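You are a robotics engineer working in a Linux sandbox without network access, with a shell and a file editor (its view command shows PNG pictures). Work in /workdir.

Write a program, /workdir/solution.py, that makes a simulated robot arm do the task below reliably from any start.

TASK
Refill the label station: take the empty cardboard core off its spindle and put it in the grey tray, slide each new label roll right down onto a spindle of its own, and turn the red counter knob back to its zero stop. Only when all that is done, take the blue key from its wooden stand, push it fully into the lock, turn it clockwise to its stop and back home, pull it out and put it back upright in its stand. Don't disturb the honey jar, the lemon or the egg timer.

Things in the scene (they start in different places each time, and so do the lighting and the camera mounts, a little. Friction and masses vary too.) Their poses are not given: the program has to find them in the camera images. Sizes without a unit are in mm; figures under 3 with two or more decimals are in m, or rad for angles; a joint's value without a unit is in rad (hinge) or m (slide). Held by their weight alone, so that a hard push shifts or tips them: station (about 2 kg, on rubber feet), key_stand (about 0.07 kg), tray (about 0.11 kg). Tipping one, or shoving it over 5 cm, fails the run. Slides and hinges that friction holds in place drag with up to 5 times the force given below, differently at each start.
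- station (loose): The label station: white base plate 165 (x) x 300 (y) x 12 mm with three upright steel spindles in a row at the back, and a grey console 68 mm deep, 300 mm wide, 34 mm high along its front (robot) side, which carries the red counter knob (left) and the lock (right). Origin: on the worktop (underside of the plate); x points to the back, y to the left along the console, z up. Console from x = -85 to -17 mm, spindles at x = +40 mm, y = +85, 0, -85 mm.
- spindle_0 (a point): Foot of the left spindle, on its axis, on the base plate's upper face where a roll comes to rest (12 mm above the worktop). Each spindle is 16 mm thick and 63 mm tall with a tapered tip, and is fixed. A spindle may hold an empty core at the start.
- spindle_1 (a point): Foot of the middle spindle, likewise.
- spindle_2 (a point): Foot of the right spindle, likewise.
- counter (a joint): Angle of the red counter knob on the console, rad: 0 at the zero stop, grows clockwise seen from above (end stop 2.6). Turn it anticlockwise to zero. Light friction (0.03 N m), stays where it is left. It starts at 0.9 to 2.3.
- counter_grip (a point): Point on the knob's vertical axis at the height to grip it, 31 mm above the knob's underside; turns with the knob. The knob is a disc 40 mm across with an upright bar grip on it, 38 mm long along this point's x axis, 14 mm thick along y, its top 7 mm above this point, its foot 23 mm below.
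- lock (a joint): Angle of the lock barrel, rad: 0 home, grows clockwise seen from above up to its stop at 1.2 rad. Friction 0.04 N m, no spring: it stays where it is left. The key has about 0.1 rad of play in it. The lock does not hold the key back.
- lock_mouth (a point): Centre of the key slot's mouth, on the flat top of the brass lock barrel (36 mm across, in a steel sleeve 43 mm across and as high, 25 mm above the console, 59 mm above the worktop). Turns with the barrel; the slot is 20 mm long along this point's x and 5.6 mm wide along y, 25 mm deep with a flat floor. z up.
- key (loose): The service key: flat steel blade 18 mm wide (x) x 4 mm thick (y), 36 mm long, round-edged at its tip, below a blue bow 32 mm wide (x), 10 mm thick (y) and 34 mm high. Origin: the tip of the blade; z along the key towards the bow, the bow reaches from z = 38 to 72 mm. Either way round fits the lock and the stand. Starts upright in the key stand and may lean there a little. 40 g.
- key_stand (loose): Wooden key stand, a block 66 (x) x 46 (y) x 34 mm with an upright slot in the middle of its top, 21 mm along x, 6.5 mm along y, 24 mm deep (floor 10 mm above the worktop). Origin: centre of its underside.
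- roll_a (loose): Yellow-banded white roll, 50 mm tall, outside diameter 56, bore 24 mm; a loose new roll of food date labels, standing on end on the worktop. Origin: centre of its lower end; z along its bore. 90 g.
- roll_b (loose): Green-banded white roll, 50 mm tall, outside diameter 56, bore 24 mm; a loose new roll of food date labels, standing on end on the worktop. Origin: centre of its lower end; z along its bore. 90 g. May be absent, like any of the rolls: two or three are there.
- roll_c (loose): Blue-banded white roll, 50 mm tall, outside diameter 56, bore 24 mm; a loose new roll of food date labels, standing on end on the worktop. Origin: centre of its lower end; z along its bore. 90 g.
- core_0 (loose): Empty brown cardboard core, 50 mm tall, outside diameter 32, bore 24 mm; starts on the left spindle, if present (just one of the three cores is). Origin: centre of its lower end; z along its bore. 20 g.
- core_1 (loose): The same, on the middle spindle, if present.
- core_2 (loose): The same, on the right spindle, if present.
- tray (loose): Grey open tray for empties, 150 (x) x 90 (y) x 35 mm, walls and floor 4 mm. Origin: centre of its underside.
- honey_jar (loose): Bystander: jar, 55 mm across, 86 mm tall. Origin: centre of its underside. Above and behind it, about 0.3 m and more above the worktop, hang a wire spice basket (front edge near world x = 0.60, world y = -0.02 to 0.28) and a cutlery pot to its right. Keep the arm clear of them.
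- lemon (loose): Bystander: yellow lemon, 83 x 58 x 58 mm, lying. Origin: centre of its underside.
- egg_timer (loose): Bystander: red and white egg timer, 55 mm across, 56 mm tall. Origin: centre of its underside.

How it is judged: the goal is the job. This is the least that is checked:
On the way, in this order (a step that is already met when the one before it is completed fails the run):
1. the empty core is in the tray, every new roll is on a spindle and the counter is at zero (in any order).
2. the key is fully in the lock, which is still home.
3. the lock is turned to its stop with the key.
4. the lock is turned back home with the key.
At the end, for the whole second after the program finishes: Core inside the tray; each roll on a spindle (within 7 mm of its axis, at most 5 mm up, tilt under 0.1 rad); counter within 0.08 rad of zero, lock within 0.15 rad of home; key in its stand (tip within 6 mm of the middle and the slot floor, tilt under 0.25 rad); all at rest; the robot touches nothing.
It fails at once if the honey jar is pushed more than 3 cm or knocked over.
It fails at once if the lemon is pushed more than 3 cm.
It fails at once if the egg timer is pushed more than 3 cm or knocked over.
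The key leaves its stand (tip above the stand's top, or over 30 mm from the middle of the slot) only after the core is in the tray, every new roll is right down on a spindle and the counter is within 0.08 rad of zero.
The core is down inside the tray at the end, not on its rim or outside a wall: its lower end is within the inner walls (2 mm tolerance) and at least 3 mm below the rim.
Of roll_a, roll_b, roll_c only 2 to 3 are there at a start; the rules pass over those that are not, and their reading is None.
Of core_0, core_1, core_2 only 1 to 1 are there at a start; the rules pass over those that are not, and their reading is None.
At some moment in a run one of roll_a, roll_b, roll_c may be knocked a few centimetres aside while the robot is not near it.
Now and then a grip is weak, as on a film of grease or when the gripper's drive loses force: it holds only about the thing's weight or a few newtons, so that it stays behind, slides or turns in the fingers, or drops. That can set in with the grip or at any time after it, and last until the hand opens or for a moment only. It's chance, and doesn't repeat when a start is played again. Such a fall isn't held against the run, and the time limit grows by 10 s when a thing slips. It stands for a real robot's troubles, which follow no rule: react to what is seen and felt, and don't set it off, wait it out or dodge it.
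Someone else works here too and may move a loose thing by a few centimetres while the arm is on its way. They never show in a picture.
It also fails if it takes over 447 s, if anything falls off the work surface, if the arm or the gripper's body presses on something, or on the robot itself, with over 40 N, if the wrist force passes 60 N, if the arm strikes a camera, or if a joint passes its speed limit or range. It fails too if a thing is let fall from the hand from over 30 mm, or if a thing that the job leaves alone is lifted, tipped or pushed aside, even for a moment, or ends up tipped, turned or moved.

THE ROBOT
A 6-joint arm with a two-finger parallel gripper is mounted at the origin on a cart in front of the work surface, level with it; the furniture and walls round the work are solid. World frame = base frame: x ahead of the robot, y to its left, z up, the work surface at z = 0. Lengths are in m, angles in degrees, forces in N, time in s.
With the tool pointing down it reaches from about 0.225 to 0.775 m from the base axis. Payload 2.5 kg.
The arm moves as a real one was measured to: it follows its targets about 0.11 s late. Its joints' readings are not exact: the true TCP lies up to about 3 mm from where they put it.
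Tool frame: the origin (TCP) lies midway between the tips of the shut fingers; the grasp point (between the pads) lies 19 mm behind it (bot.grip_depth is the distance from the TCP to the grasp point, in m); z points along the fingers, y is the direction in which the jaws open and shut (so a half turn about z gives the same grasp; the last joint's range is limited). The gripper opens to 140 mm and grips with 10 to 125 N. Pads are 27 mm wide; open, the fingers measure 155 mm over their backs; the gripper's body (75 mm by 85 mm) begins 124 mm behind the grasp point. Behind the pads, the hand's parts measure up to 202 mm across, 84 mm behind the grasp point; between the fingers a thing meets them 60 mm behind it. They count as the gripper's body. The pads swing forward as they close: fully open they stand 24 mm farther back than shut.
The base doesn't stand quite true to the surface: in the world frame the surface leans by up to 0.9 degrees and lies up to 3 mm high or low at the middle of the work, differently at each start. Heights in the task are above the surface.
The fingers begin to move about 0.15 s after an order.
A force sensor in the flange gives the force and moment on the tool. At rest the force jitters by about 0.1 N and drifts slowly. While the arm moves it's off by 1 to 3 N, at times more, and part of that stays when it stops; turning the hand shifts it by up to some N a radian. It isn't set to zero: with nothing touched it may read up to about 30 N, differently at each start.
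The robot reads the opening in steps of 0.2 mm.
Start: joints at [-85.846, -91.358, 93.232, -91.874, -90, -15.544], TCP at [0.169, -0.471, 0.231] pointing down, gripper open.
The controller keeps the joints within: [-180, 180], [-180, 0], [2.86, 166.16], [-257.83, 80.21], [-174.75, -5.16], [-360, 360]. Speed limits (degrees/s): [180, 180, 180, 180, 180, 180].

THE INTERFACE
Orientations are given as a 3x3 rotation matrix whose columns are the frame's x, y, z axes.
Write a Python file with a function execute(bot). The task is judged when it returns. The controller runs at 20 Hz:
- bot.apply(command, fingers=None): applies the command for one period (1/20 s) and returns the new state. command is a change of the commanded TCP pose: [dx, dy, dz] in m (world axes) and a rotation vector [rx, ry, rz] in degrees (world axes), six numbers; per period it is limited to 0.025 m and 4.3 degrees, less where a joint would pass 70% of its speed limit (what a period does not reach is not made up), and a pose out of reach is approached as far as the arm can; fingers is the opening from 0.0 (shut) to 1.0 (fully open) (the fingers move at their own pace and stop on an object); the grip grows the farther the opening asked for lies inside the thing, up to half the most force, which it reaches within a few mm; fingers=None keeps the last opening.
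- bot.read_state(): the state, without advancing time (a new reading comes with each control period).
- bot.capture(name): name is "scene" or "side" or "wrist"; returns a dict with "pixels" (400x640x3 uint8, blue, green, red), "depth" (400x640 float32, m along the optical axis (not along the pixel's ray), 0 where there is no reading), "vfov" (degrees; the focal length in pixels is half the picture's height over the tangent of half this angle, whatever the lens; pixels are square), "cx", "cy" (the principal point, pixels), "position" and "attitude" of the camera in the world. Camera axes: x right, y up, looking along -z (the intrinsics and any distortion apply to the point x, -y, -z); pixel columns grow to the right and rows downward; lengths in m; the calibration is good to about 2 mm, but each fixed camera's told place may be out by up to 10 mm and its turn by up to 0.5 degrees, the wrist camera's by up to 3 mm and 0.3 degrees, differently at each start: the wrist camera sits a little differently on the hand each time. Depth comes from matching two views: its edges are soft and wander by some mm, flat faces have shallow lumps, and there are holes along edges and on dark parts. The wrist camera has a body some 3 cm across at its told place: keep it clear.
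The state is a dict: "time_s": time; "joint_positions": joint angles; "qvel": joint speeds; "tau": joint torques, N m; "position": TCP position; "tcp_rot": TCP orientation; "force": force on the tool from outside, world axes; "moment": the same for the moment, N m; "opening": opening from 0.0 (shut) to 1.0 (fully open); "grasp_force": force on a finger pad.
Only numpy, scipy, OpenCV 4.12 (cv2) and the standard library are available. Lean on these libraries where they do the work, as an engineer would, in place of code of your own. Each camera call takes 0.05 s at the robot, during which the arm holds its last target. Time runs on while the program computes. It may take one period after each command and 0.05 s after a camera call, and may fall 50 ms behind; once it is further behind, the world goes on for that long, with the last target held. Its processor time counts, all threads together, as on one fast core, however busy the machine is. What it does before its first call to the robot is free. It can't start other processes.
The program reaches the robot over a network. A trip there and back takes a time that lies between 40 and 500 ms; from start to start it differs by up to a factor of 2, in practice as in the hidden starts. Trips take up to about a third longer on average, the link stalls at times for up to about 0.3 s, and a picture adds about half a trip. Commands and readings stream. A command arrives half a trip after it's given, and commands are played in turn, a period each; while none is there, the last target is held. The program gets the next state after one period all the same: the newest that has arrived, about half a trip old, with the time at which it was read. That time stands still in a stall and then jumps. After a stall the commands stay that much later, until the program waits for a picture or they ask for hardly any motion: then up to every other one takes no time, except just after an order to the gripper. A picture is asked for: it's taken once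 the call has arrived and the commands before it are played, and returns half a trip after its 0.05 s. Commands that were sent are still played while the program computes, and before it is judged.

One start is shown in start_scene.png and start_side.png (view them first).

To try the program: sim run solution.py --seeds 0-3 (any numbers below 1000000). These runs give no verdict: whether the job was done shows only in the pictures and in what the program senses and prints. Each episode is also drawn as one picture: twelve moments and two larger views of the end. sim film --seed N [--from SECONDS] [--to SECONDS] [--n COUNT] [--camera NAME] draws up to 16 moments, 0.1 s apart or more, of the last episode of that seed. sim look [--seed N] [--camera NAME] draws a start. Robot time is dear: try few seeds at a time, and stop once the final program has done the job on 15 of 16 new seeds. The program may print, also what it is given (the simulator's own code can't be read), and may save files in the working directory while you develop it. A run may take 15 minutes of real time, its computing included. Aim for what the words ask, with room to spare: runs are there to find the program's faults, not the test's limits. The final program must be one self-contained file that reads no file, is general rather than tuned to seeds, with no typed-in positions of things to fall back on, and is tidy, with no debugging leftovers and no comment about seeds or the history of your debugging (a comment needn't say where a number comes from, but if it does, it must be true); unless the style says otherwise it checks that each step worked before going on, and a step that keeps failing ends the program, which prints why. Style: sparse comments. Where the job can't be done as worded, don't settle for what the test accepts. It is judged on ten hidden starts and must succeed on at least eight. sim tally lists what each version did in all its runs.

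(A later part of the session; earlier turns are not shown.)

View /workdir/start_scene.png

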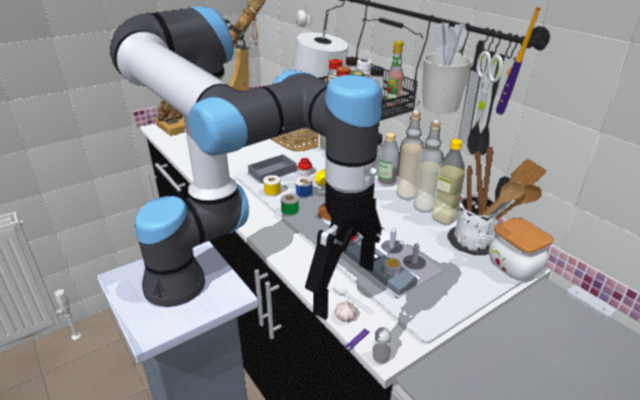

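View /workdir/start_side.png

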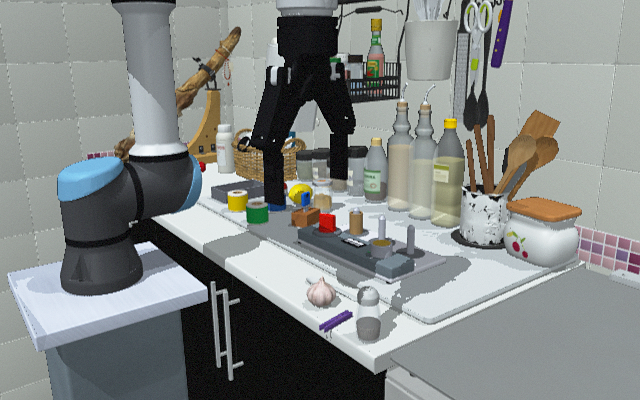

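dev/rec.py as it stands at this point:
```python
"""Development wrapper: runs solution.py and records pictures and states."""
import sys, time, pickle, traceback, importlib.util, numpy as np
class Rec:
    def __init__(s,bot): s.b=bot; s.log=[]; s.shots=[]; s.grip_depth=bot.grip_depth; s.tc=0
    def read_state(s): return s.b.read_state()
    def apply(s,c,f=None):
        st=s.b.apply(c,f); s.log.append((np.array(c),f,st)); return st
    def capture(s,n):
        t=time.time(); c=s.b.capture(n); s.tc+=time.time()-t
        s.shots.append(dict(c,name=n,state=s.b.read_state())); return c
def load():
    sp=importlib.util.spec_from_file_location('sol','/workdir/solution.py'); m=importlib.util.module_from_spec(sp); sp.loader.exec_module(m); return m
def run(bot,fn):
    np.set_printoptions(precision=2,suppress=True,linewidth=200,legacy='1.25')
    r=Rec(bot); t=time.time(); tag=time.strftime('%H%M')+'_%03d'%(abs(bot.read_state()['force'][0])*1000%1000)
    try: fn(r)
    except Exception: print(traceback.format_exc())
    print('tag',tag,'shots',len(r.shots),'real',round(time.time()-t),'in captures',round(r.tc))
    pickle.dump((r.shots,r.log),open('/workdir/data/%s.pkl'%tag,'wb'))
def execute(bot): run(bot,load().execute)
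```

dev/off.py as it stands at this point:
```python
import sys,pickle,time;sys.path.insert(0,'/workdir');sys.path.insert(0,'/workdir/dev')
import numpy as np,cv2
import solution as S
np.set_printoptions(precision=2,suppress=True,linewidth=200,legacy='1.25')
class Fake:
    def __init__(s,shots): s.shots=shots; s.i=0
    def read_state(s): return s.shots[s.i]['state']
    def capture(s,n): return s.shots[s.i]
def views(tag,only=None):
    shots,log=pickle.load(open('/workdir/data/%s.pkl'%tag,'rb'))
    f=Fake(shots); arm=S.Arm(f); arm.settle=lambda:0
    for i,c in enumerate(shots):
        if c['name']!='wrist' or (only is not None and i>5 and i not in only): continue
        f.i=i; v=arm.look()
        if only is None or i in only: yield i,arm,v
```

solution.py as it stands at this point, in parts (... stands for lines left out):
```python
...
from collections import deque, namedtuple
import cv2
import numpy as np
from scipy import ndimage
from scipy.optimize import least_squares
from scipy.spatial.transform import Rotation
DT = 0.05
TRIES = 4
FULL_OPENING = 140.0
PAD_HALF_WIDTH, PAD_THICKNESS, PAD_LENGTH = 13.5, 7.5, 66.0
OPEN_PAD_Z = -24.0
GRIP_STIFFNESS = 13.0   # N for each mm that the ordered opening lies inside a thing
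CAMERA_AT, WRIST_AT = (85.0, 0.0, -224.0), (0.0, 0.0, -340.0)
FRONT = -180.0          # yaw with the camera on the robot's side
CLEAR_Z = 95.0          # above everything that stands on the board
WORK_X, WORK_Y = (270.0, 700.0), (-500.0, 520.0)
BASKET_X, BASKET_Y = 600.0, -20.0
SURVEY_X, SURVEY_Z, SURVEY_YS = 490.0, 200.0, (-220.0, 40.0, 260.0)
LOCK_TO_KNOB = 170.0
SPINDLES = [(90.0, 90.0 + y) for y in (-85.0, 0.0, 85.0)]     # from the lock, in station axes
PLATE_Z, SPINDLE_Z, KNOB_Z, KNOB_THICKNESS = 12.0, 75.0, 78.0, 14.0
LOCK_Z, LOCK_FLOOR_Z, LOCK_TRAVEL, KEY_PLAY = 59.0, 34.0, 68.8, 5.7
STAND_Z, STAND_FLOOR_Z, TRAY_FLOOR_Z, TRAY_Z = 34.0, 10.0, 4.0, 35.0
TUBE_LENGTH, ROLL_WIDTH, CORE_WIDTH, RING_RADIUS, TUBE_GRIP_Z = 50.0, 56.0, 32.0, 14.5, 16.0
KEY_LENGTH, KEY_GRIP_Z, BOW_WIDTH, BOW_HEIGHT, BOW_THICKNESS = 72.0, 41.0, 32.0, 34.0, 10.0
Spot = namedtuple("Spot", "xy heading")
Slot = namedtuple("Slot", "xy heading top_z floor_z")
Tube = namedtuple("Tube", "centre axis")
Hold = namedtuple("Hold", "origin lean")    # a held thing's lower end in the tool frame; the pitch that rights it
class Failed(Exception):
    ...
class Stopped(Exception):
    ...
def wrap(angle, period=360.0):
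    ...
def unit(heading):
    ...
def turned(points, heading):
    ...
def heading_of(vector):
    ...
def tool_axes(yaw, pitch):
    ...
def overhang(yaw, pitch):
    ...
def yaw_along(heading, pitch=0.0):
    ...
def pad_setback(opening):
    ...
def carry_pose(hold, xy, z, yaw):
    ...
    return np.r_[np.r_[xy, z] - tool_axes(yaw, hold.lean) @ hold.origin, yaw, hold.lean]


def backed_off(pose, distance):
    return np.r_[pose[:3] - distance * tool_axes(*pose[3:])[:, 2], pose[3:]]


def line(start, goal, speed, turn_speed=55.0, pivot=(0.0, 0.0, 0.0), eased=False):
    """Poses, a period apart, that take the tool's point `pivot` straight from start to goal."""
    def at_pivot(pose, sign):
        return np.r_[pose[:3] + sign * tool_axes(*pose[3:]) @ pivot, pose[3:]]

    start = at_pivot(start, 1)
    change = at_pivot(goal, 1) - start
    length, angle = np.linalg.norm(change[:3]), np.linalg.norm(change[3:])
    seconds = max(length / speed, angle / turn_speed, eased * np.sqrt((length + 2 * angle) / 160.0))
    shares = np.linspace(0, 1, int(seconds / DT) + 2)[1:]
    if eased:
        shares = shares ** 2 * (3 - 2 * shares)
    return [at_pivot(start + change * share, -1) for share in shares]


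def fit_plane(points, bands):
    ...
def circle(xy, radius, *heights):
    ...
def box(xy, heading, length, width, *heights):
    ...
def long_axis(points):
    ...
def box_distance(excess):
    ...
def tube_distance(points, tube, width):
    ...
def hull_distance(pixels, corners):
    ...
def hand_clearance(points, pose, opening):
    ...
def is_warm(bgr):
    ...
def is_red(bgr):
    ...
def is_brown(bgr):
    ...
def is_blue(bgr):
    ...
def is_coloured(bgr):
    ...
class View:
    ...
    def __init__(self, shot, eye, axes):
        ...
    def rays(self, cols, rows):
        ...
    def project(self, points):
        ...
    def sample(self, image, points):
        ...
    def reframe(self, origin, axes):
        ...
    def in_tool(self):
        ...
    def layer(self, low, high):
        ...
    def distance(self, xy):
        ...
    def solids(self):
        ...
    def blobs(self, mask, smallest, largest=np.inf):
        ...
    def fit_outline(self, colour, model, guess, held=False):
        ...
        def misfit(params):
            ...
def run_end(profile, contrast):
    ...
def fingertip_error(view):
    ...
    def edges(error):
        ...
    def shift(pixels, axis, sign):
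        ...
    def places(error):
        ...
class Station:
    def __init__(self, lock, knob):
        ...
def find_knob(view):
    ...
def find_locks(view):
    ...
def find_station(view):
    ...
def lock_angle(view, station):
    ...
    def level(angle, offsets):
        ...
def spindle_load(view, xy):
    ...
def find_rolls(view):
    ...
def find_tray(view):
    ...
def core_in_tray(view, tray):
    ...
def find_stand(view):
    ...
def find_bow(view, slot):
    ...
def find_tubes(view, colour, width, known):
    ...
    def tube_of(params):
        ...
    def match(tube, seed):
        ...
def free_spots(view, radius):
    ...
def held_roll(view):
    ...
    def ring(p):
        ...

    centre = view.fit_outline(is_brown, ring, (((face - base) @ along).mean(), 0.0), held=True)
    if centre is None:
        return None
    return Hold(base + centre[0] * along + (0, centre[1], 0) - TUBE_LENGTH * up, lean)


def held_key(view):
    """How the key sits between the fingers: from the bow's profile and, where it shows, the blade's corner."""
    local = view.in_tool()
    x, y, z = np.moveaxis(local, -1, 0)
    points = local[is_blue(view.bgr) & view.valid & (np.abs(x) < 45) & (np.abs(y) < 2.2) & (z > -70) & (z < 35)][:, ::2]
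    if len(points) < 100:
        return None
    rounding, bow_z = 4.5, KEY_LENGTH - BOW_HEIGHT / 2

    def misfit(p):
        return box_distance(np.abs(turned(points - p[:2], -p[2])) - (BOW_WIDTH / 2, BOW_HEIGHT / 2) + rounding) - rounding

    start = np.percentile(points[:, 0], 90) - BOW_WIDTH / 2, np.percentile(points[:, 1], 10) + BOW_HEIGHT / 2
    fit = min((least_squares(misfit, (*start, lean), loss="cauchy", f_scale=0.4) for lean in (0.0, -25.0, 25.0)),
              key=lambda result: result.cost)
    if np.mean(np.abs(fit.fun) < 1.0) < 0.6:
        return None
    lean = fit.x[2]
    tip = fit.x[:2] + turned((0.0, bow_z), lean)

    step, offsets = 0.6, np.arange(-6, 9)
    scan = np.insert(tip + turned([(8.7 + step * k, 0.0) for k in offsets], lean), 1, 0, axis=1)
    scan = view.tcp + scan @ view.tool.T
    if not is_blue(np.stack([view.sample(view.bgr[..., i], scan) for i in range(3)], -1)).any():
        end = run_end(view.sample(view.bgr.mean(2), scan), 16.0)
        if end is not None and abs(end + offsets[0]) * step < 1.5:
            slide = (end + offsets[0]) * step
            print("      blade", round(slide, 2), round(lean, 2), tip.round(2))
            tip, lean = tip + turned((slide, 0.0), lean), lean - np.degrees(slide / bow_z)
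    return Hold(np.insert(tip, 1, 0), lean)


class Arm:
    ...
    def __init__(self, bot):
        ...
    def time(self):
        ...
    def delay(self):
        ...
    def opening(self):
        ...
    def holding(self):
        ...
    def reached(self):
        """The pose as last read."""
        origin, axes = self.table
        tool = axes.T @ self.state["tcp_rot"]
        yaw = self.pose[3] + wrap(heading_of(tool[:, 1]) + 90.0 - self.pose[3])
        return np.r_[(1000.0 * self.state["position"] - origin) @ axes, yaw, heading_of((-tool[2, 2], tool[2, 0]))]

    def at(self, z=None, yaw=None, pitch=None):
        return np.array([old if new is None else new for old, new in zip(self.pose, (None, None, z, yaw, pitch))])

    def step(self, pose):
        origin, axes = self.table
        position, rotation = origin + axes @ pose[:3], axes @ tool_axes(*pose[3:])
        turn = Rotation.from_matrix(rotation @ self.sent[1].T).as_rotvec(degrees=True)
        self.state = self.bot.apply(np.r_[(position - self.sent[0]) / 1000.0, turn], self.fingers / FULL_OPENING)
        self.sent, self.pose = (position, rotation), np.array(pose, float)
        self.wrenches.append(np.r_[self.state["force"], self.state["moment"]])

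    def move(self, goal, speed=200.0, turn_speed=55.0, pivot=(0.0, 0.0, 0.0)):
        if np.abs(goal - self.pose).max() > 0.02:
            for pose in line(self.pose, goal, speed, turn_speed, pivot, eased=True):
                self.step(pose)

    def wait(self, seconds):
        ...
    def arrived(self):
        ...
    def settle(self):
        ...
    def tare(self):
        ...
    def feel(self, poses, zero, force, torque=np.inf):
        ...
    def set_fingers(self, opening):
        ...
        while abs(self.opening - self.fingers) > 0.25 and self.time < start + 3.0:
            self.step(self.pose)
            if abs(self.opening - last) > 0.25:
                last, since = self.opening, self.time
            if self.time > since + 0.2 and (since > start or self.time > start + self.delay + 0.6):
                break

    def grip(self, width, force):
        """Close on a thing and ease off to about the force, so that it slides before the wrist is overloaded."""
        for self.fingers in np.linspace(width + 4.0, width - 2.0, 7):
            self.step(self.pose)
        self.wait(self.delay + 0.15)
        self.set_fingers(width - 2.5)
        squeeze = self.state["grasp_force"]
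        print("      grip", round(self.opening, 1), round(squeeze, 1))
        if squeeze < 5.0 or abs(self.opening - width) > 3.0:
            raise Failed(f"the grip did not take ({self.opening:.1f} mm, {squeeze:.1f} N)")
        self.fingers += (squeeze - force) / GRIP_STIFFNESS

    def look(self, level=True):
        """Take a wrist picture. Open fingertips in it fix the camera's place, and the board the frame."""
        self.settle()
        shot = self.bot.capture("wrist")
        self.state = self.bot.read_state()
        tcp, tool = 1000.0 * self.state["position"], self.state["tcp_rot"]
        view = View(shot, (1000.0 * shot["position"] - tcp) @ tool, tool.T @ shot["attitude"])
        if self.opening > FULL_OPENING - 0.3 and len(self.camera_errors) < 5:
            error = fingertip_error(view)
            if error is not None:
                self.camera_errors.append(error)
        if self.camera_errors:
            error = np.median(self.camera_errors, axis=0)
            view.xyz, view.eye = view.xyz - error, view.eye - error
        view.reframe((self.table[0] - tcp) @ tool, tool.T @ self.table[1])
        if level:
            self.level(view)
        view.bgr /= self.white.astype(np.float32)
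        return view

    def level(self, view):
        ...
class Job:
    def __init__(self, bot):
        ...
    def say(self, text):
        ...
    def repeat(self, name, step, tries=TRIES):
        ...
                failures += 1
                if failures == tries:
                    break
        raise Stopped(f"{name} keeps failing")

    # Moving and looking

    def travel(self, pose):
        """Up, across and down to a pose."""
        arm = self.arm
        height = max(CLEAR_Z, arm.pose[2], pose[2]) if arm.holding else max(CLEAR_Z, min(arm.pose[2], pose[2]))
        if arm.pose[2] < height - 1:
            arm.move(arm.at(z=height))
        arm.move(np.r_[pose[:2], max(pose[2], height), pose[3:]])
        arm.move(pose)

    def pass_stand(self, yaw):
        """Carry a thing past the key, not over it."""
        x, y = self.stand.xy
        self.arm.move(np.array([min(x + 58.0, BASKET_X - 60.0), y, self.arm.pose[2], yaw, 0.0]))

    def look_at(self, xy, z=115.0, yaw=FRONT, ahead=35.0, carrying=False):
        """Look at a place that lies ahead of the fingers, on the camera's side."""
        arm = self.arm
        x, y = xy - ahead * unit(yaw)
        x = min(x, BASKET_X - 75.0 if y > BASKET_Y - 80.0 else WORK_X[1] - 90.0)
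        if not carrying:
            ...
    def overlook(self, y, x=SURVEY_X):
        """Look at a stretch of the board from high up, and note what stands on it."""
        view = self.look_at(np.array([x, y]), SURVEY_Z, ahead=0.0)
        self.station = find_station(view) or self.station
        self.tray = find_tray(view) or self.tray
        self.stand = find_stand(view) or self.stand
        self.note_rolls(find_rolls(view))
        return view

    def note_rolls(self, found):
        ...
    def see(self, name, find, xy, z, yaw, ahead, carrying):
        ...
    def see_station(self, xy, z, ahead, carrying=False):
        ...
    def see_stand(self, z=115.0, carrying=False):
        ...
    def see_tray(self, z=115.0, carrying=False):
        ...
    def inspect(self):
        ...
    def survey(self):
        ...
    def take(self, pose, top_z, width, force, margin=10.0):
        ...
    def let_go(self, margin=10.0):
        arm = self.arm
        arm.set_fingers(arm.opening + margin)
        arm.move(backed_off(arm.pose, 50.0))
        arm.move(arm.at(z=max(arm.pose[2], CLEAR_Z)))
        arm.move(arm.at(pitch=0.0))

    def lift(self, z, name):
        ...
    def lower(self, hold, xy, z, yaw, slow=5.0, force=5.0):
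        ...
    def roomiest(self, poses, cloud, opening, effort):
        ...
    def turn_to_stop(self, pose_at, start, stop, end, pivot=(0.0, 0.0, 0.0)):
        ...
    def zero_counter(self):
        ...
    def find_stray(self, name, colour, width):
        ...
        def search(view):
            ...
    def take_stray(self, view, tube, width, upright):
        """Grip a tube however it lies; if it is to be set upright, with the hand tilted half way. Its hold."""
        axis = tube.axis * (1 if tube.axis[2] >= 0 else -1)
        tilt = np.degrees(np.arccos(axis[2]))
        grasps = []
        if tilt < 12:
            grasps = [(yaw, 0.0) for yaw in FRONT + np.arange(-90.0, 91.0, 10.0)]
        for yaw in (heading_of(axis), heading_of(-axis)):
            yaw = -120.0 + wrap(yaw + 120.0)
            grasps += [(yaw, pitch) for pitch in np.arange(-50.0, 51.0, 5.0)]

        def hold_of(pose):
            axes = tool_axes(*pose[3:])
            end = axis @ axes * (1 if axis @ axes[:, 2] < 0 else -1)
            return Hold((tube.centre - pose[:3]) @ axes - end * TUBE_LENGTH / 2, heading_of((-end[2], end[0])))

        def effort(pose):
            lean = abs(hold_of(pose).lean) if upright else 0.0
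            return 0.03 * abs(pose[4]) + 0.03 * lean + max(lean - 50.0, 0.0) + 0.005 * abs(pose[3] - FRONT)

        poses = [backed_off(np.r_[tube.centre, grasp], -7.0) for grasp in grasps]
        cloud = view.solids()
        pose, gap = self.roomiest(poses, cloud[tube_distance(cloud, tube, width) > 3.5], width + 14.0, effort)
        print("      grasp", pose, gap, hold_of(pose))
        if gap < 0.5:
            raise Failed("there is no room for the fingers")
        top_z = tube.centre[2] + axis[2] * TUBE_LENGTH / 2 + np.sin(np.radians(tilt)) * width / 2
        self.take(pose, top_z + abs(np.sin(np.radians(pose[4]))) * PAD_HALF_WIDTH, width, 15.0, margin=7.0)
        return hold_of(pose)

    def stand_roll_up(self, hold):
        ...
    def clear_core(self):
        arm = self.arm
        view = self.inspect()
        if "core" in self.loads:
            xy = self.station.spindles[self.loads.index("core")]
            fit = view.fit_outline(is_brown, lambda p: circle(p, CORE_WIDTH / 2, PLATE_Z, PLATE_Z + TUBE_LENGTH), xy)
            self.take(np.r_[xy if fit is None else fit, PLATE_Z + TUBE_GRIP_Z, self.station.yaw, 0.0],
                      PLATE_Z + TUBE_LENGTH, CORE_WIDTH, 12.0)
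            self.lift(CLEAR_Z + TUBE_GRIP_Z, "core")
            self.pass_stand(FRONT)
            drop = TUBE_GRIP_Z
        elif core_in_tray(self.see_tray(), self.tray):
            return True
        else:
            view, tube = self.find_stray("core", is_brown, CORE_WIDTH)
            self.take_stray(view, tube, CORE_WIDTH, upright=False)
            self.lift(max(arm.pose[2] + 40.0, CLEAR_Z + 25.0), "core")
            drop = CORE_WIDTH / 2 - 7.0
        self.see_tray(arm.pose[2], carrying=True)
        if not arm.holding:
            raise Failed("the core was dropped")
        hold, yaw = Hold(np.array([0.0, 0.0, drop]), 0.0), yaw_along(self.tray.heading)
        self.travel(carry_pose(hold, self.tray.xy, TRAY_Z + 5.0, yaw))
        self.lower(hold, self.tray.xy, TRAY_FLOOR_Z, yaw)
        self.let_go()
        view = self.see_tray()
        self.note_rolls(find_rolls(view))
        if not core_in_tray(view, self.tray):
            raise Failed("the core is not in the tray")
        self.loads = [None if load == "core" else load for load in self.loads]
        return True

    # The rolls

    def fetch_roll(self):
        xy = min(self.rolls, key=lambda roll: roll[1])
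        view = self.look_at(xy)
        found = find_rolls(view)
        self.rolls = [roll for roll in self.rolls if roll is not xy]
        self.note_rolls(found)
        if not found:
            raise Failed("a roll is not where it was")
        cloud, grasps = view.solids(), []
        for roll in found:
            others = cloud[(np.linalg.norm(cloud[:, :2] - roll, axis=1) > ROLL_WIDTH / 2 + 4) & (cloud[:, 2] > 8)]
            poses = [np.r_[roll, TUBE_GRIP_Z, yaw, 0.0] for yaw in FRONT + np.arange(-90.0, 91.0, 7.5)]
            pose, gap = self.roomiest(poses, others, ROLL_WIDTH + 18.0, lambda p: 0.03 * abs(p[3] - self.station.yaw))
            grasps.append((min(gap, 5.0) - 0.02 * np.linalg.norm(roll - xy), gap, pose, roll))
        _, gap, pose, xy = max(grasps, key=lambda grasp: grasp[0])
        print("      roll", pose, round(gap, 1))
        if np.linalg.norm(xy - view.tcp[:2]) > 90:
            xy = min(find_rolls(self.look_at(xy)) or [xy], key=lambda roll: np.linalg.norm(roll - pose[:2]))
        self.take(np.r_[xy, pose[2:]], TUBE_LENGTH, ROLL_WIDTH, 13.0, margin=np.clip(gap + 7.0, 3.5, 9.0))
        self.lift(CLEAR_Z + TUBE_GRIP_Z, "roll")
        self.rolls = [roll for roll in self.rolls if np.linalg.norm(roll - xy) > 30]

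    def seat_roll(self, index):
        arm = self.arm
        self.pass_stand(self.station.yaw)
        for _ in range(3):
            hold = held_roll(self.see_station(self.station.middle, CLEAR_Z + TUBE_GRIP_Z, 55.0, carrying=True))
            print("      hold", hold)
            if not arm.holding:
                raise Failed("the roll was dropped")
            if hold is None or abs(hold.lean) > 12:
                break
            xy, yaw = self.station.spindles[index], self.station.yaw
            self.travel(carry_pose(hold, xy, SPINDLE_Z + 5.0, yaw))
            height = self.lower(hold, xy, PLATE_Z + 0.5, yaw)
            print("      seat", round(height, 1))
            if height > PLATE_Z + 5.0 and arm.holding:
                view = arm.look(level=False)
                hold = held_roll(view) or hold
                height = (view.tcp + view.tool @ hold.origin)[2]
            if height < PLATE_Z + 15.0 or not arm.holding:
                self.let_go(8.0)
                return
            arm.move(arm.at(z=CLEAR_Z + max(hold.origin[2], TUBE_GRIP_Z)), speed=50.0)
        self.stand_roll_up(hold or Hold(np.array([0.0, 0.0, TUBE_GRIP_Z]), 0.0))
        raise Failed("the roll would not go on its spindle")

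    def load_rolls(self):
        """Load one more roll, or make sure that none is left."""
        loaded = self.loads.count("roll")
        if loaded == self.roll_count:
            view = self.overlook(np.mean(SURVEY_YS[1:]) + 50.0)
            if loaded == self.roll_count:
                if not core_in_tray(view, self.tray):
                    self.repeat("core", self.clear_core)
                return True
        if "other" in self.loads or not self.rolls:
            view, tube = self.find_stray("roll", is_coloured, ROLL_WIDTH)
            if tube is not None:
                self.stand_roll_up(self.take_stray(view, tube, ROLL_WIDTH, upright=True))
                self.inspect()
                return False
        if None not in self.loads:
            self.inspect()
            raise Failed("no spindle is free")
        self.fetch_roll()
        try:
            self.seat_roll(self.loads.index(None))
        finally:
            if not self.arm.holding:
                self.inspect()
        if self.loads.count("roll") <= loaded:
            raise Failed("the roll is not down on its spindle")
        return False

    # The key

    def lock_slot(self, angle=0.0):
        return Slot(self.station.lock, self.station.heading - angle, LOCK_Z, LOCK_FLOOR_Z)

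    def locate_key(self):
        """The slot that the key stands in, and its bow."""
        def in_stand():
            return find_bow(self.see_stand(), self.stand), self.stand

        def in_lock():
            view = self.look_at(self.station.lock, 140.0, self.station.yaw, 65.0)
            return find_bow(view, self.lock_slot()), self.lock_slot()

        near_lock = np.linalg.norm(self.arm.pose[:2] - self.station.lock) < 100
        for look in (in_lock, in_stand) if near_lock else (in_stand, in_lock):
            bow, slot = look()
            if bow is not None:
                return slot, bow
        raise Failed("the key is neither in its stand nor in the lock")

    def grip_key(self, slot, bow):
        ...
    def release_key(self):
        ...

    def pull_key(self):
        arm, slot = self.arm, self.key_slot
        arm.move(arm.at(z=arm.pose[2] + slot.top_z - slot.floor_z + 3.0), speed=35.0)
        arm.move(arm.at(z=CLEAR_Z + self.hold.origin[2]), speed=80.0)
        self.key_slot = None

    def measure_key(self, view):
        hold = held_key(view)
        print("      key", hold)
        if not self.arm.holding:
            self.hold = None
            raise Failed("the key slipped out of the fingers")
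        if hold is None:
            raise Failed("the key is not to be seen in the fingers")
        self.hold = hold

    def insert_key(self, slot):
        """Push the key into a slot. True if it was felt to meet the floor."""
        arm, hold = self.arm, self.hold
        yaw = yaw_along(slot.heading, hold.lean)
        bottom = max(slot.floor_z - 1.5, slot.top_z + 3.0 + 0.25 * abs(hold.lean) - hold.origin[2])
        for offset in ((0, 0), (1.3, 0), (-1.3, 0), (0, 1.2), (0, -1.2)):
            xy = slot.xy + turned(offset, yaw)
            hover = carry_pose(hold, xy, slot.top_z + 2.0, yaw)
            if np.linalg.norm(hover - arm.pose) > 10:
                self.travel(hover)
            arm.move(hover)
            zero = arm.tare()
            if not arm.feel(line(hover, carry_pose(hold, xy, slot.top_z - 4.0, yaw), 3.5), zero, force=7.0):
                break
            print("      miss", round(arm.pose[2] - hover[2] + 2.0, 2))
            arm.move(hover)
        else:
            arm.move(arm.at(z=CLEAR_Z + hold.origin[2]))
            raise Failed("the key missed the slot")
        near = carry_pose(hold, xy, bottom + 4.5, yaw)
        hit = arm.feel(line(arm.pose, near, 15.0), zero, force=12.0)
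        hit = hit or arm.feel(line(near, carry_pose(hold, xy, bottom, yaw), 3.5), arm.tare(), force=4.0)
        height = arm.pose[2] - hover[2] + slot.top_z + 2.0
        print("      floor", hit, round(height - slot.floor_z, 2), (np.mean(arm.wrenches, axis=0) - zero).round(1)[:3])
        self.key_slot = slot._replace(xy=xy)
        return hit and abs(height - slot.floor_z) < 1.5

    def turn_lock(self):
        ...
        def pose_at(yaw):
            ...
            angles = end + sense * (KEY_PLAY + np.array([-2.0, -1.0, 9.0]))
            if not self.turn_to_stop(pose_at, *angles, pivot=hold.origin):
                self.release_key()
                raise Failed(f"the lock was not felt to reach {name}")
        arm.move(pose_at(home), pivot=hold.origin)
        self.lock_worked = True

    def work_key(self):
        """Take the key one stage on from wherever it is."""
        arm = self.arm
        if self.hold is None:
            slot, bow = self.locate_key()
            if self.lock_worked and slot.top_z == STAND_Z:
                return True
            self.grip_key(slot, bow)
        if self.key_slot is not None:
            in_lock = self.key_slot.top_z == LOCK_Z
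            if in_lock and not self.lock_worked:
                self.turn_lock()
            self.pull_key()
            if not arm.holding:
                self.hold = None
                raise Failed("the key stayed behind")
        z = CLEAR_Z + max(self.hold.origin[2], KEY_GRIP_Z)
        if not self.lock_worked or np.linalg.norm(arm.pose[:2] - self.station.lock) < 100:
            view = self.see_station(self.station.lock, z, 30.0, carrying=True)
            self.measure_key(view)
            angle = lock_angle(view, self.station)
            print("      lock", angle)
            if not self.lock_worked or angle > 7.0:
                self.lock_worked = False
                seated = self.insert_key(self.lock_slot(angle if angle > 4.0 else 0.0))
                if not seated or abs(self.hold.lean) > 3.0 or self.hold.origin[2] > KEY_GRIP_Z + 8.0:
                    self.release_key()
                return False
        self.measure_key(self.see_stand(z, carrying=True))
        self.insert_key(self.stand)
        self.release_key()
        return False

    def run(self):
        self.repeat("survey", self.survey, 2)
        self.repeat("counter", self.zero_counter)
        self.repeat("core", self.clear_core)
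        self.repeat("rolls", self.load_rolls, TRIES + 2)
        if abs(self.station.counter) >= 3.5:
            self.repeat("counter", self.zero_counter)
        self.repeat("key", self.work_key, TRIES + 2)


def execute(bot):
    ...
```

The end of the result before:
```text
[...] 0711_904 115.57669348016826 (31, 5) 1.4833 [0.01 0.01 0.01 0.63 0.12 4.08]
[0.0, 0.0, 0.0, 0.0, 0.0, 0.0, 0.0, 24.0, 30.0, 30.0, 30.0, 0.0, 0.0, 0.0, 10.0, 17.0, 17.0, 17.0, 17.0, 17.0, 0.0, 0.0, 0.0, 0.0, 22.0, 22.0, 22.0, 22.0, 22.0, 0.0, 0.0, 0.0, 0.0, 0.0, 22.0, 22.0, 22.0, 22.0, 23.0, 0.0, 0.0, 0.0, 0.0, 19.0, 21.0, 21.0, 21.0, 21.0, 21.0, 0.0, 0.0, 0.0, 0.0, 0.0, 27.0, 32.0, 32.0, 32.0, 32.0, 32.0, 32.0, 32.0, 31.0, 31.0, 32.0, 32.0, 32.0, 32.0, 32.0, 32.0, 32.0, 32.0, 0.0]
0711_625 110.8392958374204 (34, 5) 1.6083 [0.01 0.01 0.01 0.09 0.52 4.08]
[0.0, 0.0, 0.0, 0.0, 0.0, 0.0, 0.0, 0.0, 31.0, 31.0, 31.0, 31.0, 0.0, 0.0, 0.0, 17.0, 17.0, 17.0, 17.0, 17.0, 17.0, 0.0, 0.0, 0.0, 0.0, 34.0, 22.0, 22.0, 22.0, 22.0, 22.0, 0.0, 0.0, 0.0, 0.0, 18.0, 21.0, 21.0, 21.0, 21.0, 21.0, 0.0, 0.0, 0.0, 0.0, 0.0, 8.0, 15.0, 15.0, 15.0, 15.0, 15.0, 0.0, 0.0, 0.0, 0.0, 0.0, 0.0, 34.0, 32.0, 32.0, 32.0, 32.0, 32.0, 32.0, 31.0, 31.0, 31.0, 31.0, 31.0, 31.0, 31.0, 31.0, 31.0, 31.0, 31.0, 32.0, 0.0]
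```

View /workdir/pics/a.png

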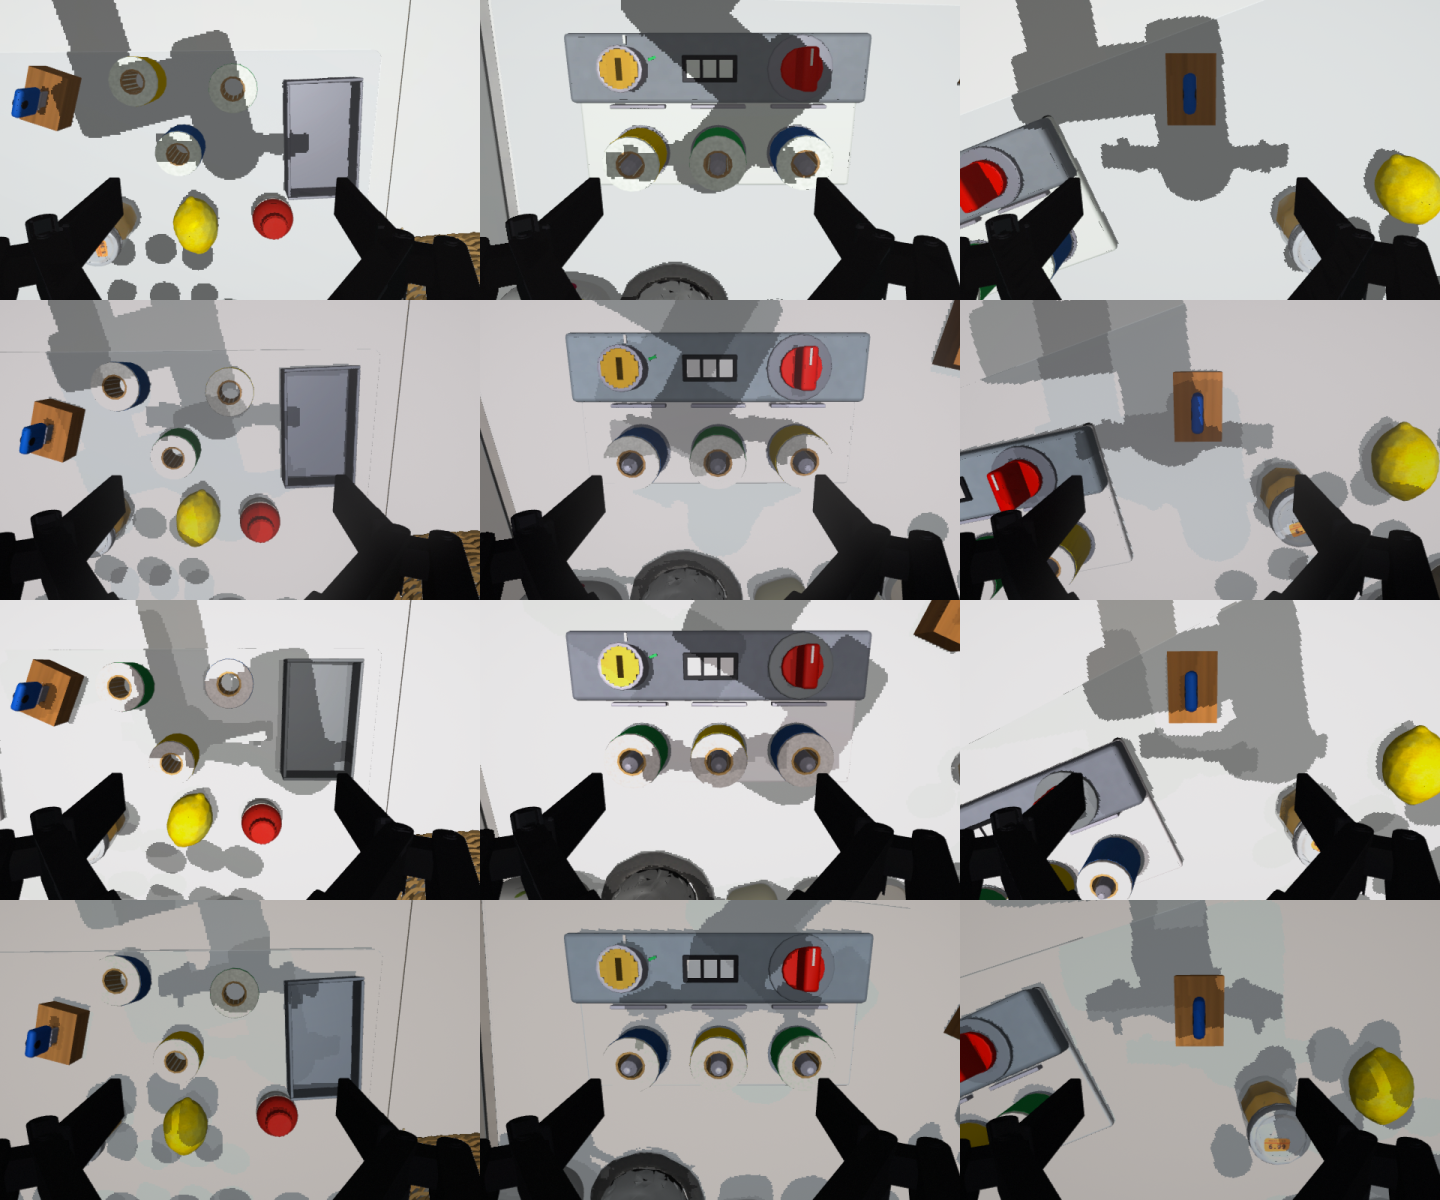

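```bash
cd /workdir; python3 - <<'E'
s=open('solution.py').read()
def rep(a,b,n=1):
    global s
    assert s.count(a)>=1,a
    assert n==0 or s.count(a)==n,(a,s.count(a))
    s=s.replace(a,b)
def between(a,b,new):
    global s
    i=s.index(a);j=s.index(b,i);s=s[:i]+new+s[j:]
rep('turn_speed=55.0','turn_speed=48.0',2)
between('    def grip(self, width, force):','    def look(self','''    def grip(self, width, force):
        """Close on a thing with little more than the force, so that it slides before the wrist is overloaded."""
        for self.fingers in np.linspace(width + 4.0, width - force / GRIP_STIFFNESS, 6):
            self.step(self.pose)
        for _ in range(3):
            self.wait(self.delay + 0.35)
            squeeze = self.state["grasp_force"]
            print("      grip", round(self.opening, 1), round(squeeze, 1))
            if squeeze > 0.7 * force and abs(self.opening - width) < 3.0:
                return
            self.fingers -= max(force - squeeze, 0.0) / GRIP_STIFFNESS
        raise Failed(f"the grip did not take ({self.opening:.1f} mm, {squeeze:.1f} N)")

''')
rep('''        view = View(shot, (1000.0''','''        if level and not self.arrived() and np.abs(self.state["qvel"]).max() < 0.5:
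            self.sent = (tcp, tool)     # the controller cut a move short
        view = View(shot, (1000.0''')
between('    def travel(self, pose):','    def pass_stand','''    def travel(self, pose):
        """Up, across and down to a pose. A tilted hand changes its yaw upright, well short of the basket."""
        arm = self.arm
        tilted = max(abs(arm.pose[4]), abs(pose[4])) > 15.0
        height = max(arm.pose[2], pose[2]) if arm.holding else min(arm.pose[2], pose[2])
        height = max(height, CLEAR_Z + 30.0 * tilted)
        if arm.pose[2] < height - 1:
            arm.move(arm.at(z=height))
        if tilted and abs(pose[3] - arm.pose[3]) > 20.0:
            for x, y, _, yaw, _ in (arm.pose, pose):
                arm.move(np.array([min(x, BASKET_X - 130.0), y, height, yaw, 0.0]), turn_speed=40.0)
        arm.move(np.r_[pose[:2], max(pose[2], height), pose[3:]], turn_speed=30.0 if tilted else 48.0)
        arm.move(pose)

''')
rep('''        self.arm.move(np.array([min(x + 58.0, BASKET_X - 60.0), y, self.arm.pose[2], yaw, 0.0]))''','''        self.travel(np.array([min(x + 58.0, BASKET_X - 60.0), y, self.arm.pose[2], yaw, 0.0]))''')
rep('''        arm.move(arm.at(pitch=0.0))
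''','')
rep('''    def at(self, z=None, yaw=None, pitch=None):
        return np.array([old if new is None else new for old, new in zip(self.pose, (None, None, z, yaw, pitch))])''','''    def at(self, z=None, yaw=None):
        """The present pose with another height or yaw."""
        return np.array([old if new is None else new for old, new in zip(self.pose, (None, None, z, yaw, None))])''')
rep('''                      PLATE_Z + TUBE_LENGTH, CORE_WIDTH, 12.0)
            self.lift(CLEAR_Z + TUBE_GRIP_Z, "core")''','''                      PLATE_Z + TUBE_LENGTH, CORE_WIDTH - 1.0, 13.0)
            self.lift(CLEAR_Z + 30.0, "core")''')
rep('margin=7.0)','margin=7.5)')
rep('''width, 15.0, margin''','''width - 1.0, 15.0, margin''')
between('    def fetch_roll(self):','    # The key\n','''    def fetch_roll(self):
        """Lift a standing roll. If it has slid in the fingers, put it back."""
        arm, xy = self.arm, min(self.rolls, key=lambda roll: roll[1])
        view = self.look_at(xy)
        found = find_rolls(view)
        self.rolls = [roll for roll in self.rolls if roll is not xy]
        self.note_rolls(found)
        if not found:
            raise Failed("a roll is not where it was")
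        cloud, grasps = view.solids(), []
        for roll in found:
            others = cloud[(np.linalg.norm(cloud[:, :2] - roll, axis=1) > ROLL_WIDTH / 2 + 4) & (cloud[:, 2] > 8)]
            poses = [np.r_[roll, TUBE_GRIP_Z, yaw, pitch] for yaw in FRONT + np.arange(-90.0, 91.0, 7.5)
                     for pitch in ((0.0, -7.0, -14.0) if roll[0] > BASKET_X - 60.0 else (0.0,))]
            pose, gap = self.roomiest(poses, others, ROLL_WIDTH + 18.0,
                                      lambda p: 0.03 * abs(p[3] - self.station.yaw) - 0.1 * p[4])
            grasps.append((min(gap, 5.0) - 0.02 * np.linalg.norm(roll - xy), gap, pose))
        _, gap, pose = max(grasps, key=lambda grasp: grasp[0])
        xy, yaw = pose[:2], pose[3]
        print("      roll", pose, round(gap, 1))
        if np.linalg.norm(xy - view.tcp[:2]) > 90:
            xy = min(find_rolls(self.look_at(xy)) or [xy], key=lambda roll: np.linalg.norm(roll - pose[:2]))
        self.take(np.r_[xy, pose[2:]], TUBE_LENGTH, ROLL_WIDTH - 1.0, 13.0, margin=np.clip(gap + 7.5, 4.0, 9.5))
        self.lift(CLEAR_Z + TUBE_GRIP_Z, "roll")
        hold = held_roll(arm.look())
        print("      hold", hold)
        if not arm.holding:
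            raise Failed("the roll stayed behind")
        if hold is None or hold.origin[2] > TUBE_GRIP_Z + 8.0:
            hold = hold or Hold(np.array([0.0, 0.0, TUBE_LENGTH]), pose[4])
            arm.move(carry_pose(hold, xy, 20.0, yaw))
            self.lower(hold, xy, 0.0, yaw, slow=15.0)
            self.let_go(8.0)
            raise Failed("the roll slid in the fingers")
        self.rolls = [roll for roll in self.rolls if np.linalg.norm(roll - xy) > 30]

    def seat_roll(self, index):
        arm = self.arm
        self.pass_stand(self.station.yaw)
        for _ in range(3):
            view = self.look_at(self.station.middle, arm.pose[2], self.station.yaw, 55.0, carrying=True)
            if not arm.holding:
                raise Failed("the roll was dropped")
            hold, station = held_roll(view), find_station(view)
            print("      hold", hold)
            if hold is None or station is None or abs(hold.lean) > 20.0:
                break
            self.station = station
            xy, yaw = station.spindles[index], yaw_along(station.heading, hold.lean)
            self.travel(carry_pose(hold, xy, SPINDLE_Z + 5.0, yaw))
            height = self.lower(hold, xy, PLATE_Z + 0.5, yaw)
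            print("      seat", round(height, 1))
            if height > PLATE_Z + 5.0 and arm.holding:
                view = arm.look(level=False)
                hold = held_roll(view) or hold
                height = (view.tcp + view.tool @ hold.origin)[2]
            if height < PLATE_Z + 15.0 or not arm.holding:
                self.let_go(8.0)
                return
            arm.move(arm.at(z=CLEAR_Z + max(hold.origin[2], TUBE_GRIP_Z)), speed=50.0)
        self.stand_roll_up(hold or Hold(np.array([0.0, 0.0, TUBE_GRIP_Z]), 0.0))
        raise Failed("the roll would not go on its spindle")

    def load_rolls(self):
        """Load one more roll, or make sure that none is left."""
        loaded = self.loads.count("roll")
        if loaded == self.roll_count:
            view = self.overlook(np.mean(SURVEY_YS[1:]) + 50.0)
            if loaded == self.roll_count:
                if not core_in_tray(view, self.tray):
                    self.repeat("core", self.clear_core)
                return True
        if loaded + len(self.rolls) < self.roll_count:
            view, tube = self.find_stray("roll", is_coloured, ROLL_WIDTH)
            if tube is not None:
                self.stand_roll_up(self.take_stray(view, tube, ROLL_WIDTH, upright=True))
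                self.inspect()
            return False
        if None not in self.loads:
            self.inspect()
            raise Failed("no spindle is free")
        self.fetch_roll()
        try:
            self.seat_roll(self.loads.index(None))
        finally:
            if not self.arm.holding:
                self.inspect()
        if self.loads.count("roll") <= loaded:
            raise Failed("the roll is not down on its spindle")
        return False

''')
rep('''        self.station = find_station(view) or self.station
        self.tray =''','''        station = find_station(view)
        if station is not None:
            self.station = station
        self.tray =''') if 0 else None
rep('''            if not arm.feel(line(hover, carry_pose(hold, xy, slot.top_z - 4.0, yaw), 3.5), zero, force=7.0):''','''            if not arm.feel(line(hover, carry_pose(hold, xy, slot.top_z - 2.5, yaw), 4.0), zero, force=7.0):''')
between('    def work_key(self):','    def run(self):','''    def aim_key(self, at_lock):
        """Look at the lock or the stand, and at the key in the fingers. The slot, and the lock's angle."""
        z, angle = CLEAR_Z + max(self.hold.origin[2], KEY_GRIP_Z), 0.0
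        if at_lock:
            view = self.look_at(self.station.lock, z, self.station.yaw, 30.0, carrying=True)
        else:
            view = self.look_at(self.stand.xy, z, yaw_along(self.stand.heading), 48.0, carrying=True)
        if not self.arm.holding:
            self.hold = None
            raise Failed("the key slipped out of the fingers")
        hold = held_key(view)
        print("      key", hold)
        if hold is None:
            raise Failed("the key is not to be seen in the fingers")
        self.hold = hold
        if not at_lock:
            self.stand = find_stand(view) or self.see_stand(z + 20.0, carrying=True) and self.stand
            return self.stand, angle
        self.station = find_station(view) or self.station
        if find_station(view) is None:
            view = self.see_station(self.station.lock, z + 20.0, 40.0, carrying=True)
        angle = lock_angle(view, self.station)
        print("      lock", self.station.lock, angle)
        return self.lock_slot(angle if angle > 4.0 else 0.0), angle

    def work_key(self):
        """Take the key one stage on from wherever it is."""
        if self.hold is None:
            slot, bow = self.locate_key()
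            if self.lock_worked and slot.top_z == STAND_Z:
                return True
            self.grip_key(slot, bow)
        if self.key_slot is not None:
            at_lock = self.key_slot.top_z == LOCK_Z
            if at_lock and not self.lock_worked:
                self.turn_lock()
            self.pull_key()
            slot, angle = self.aim_key(at_lock)
            if angle > 7.0:
                self.lock_worked = False
            elif has_slipped(self.hold):
                self.insert_key(slot)
                self.release_key()
                raise Failed("the key slid in the fingers")
        seated = self.insert_key(self.aim_key(not self.lock_worked)[0])
        if self.lock_worked or not seated or has_slipped(self.hold):
            self.release_key()
        return False

''')
rep('''def held_key(view):''','''def has_slipped(key_hold):
    return abs(key_hold.lean) > 4.0 or abs(key_hold.origin[2] - KEY_GRIP_Z) > 7.0


def held_key(view):''')
between('    def measure_key(self, view):','    def insert_key','')
open('solution.py','w').write(s)
E
cat > dev/inj.py <<'E'
"""Development only: fakes slips by opening the fingers a little behind the program's back."""
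import sys; sys.path.insert(0,'/workdir/dev')
import rec, numpy as np
class Inj:
    # event: (kind, nth grip of that kind, condition(pos mm, grip pos mm), periods; None = until the program opens)
    def __init__(s,bot,events): s.b=bot; s.ev=list(events); s.n={}; s.kind=None; s.left=0; s.st=bot.read_state(); s.grip_depth=bot.grip_depth
    def read_state(s): return s.b.read_state()
    def capture(s,n): return s.b.capture(n)
    def apply(s,c,f=None):
        st=s.st; o=st['opening']*140; p=st['position']*1000
        if s.kind is None and st['grasp_force']>6 and f*140<o:
            s.kind='roll' if o>45 else 'core' if o>22 else 'knob' if o>11.5 else 'key'; s.n[s.kind]=s.n.get(s.kind,0)+1; s.p0=p; s.o0=o
        if s.kind and f*140>s.o0+3: s.kind=None; s.left=0
        for e in s.ev:
            if s.kind==e[0] and s.n[s.kind]==e[1] and e[2](p,s.p0):
                s.ev.remove(e); s.left=e[3]; s.gap=e[4] if len(e)>4 else 3; print('  >>> INJECT',e[0],e[3],'at',round(st['time_s'],1),p.round()); break
        if s.left>0: s.left-=1; f=(s.o0+s.gap)/140
        s.st=s.b.apply(c,f); return s.st
def make(events):
    def execute(bot): rec.run(bot,lambda r: rec.load().execute(Inj(r,events)))
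    return execute
E
cat > dev/ia.py <<'E'
import sys; sys.path.insert(0,'/workdir/dev')
import inj
execute=inj.make([('core',1,lambda p,q:p[1]>-110 and p[2]>110,10),('roll',1,lambda p,q:p[1]<-20,10),('key',1,lambda p,q:p[2]>q[2]+40,1,2.2)])
E
cat > dev/ib.py <<'E'
import sys; sys.path.insert(0,'/workdir/dev')
import inj
execute=inj.make([('core',1,lambda p,q:p[2]>q[2]+3,30),('roll',1,lambda p,q:p[2]>q[2]+20,1,2.0),('roll',2,lambda p,q:p[1]<100 and p[2]>100,10),('key',1,lambda p,q:p[1]<-20,10)])
E
(sim run dev/ia.py --seeds 1 > a.log 2>&1 &  sim run dev/ib.py --seeds 2 > b.log 2>&1; wait); cat a.log b.log
```

```text
seed 1: ran (129.95 s, 9.08 s of it while the program computed)
  peaks (forces smoothed over 0.04 s; joint_speed as a share of its limit): {'wrist_N': 16.74, 'joint_speed': 0.57}; upsets: ['roll_b knocked at 44.1 s']
  printed:
           [[-0.22, -2.83, -0.87], [-0.06, -2.85, -0.84], [-0.41, -2.84, -0.84]] 0.45 [array([439.06, 126.49]), array([511.9 , 196.86])] Spot(xy=array([484.62, 366.91]), heading=2.6908295154571533) Slot(xy=array([463.54,  32.68]), heading=175.2208232188624, top_z=34.0, floor_z=10.0)
    [  7.8 s] survey: done
          station [ 485.08 -301.24] 8.19 118.3
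          loads [None, 'core', None]
          grip 12.9 23.5
          stop True 3.3 0.0 24.7
    [ 24.9 s] counter: done
          station [ 484.86 -301.43] 8.29 -0.9
          loads [None, 'core', None]
          grip 30.4 10.3
      >>> INJECT core 10 at 33.6 [ 547. -106.  126.]
    [ 36.5 s] core: the core was dropped
          station [ 484.89 -301.44] 8.31 -1.1
          loads [None, None, None]
          stray Tube(centre=array([606.43,  81.9 ,  70.35]), axis=array([0.99, 0.12, 0.  ]))
          grasp [ 607.64   82.05   63.46 -172.97  -10.  ] -2.665868992347484 Hold(origin=array([-24.63,  -0.  ,  -2.71]), lean=80.12798043531033)
    [ 51.1 s] core: there is no room for the fingers
          station [ 484.88 -301.4 ] 8.31 -2.5
          loads [None, None, None]
          stray Tube(centre=array([606.05,  81.49,  70.73]), axis=array([0.98, 0.21, 0.05]))
          grasp [ 607.24   81.74   63.84 -168.14  -10.  ] -3.295971442812533 Hold(origin=array([-24.81,   0.  ,  -3.93]), lean=82.94006423327136)
    [ 64.5 s] core: there is no room for the fingers
          station [ 484.88 -301.41] 8.31 -1.2
          loads [None, None, None]
          stray Tube(centre=array([522.01,  88.83,  15.22]), axis=array([0.02, 1.  , 0.  ]))
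          grasp [521.95  85.33   9.16 -91.06  30.  ] 3.170403828252259 Hold(origin=array([21.63,  0.  ,  5.54]), lean=-59.903764051892985)
          grip 30.2 10.3
          grip 30.0 14.2
    [101.3 s] core: done
          roll [ 437.91  126.12   16.   -172.5     0.  ] 14.6
          grip 54.8 19.7
          hold Hold(origin=array([-0.12,  0.05, 16.49]), lean=0.13313947188268338)
      >>> INJECT roll 10 at 111.9 [521. -32. 113.]
          station [ 484.93 -301.34] 8.3 -1.5
          loads [None, None, None]
    [114.6 s] rolls: the roll was dropped
          stray Tube(centre=array([ 526.72, -163.49,   47.68]), axis=array([0.5 , 0.08, 0.86]))
          grasp [ 526.72 -163.49   40.68 -171.21    0.  ] 10.025511576735493 Hold(origin=array([12.63, -0.  , 14.58]), lean=-30.339842463403734)
          grip 54.8 26.4
    [128.3 s] stopped: there is no free place to set a roll down
    tag 0720_236 shots 27 real 341 in captures 79
seed 1 drawn, picture: /workdir/pics/film_12_1.png
1 run
seed 2: ran (120.96 s, 10.86 s of it while the program computed)
  peaks (forces smoothed over 0.04 s; joint_speed as a share of its limit): {'wrist_N': 22.53, 'joint_speed': 0.57}; upsets: ['roll_a was moved 19 mm at 45.8 s', 'roll_b knocked at 86.3 s']
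  printed:
           [[-1.12, -0.15, 0.07], [-1.07, -0.19, -0.06], [-1.12, -0.13, 0.09]] 0.6 [array([510.93, 184.12]), array([427.44, 129.06])] Spot(xy=array([492.29, 375.38]), heading=2.8807075023651123) Slot(xy=array([485.57,  41.8 ]), heading=154.68999861594264, top_z=34.0, floor_z=10.0)
    [  9.1 s] survey: done
          station [ 454.16 -340.35] -6.74 98.3
          loads [None, 'core', None]
          grip 12.9 23.7
          stop True 3.1 0.0 24.1
    [ 26.9 s] counter: done
          station [ 454.12 -340.38] -6.7 -0.8
          loads [None, 'core', None]
          grip 30.4 10.5
      >>> INJECT core 30 at 35.3 [ 555. -262.   30.]
    [ 35.9 s] core: the core stayed behind
          station [ 454.16 -340.33] -6.7 0.1
          loads [None, 'core', None]
          grip 30.4 12.0
    [ 57.3 s] core: done
          roll [ 443.73  120.12   16.   -187.5     0.  ] 12.1
          grip 55.1 31.3
      >>> INJECT roll 1 at 66.3 [443. 120.  41.]
          hold Hold(origin=array([-0.18, -0.08, 27.54]), lean=0.12888563053175447)
    [ 74.9 s] rolls: the roll slid in the fingers
          roll [ 443.48  120.26   16.   -187.5     0.  ] 12.2
          grip 55.1 31.4
          hold Hold(origin=array([-0.28, -0.08, 16.15]), lean=0.1271635732349437)
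      >>> INJECT roll 10 at 85.5 [469.  98. 111.]
          station [ 454.12 -340.27] -6.72 0.3
          loads [None, None, None]
    [ 90.3 s] rolls: the roll was dropped
          stray Tube(centre=array([573.66,  59.32,  27.54]), axis=array([ 0.89, -0.46,  0.01]))
          grasp [ 577.22   57.46   21.8  -207.53  -35.  ] -4.988688242269504 Hold(origin=array([-20.57,   0.  ,   7.21]), lean=55.351076202656714)
    [ 96.1 s] rolls: there is no room for the fingers
          stray Tube(centre=array([573.46,  59.33,  27.62]), axis=array([-0.88,  0.47,  0.  ]))
          grasp [ 577.01   57.45   21.89 -207.89  -35.  ] -5.031718571815304 Hold(origin=array([-20.44,  -0.  ,   7.4 ]), lean=54.83251883331262)
    [103.4 s] rolls: there is no room for the fingers
          stray Tube(centre=array([573.52,  59.4 ,  27.56]), axis=array([-0.89,  0.47,  0.  ]))
          grasp [ 577.08   57.53   21.82 -207.73  -35.  ] -4.67106819751179 Hold(origin=array([-20.47,  -0.  ,   7.36]), lean=54.95024292961433)
    [110.0 s] rolls: there is no room for the fingers
          stray Tube(centre=array([573.47,  59.36,  27.54]), axis=array([ 0.89, -0.46,  0.  ]))
          grasp [ 577.03   57.52   21.8  -207.39  -35.  ] -4.464367789521695 Hold(origin=array([-20.51,  -0.  ,   7.29]), lean=55.14390155036755)
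    [117.7 s] rolls: there is no room for the fingers
    [117.7 s] stopped: rolls keeps failing
    tag 0720_386 shots 22 real 294 in captures 78
seed 2 drawn, picture: /workdir/pics/film_11_2.png
1 run
```

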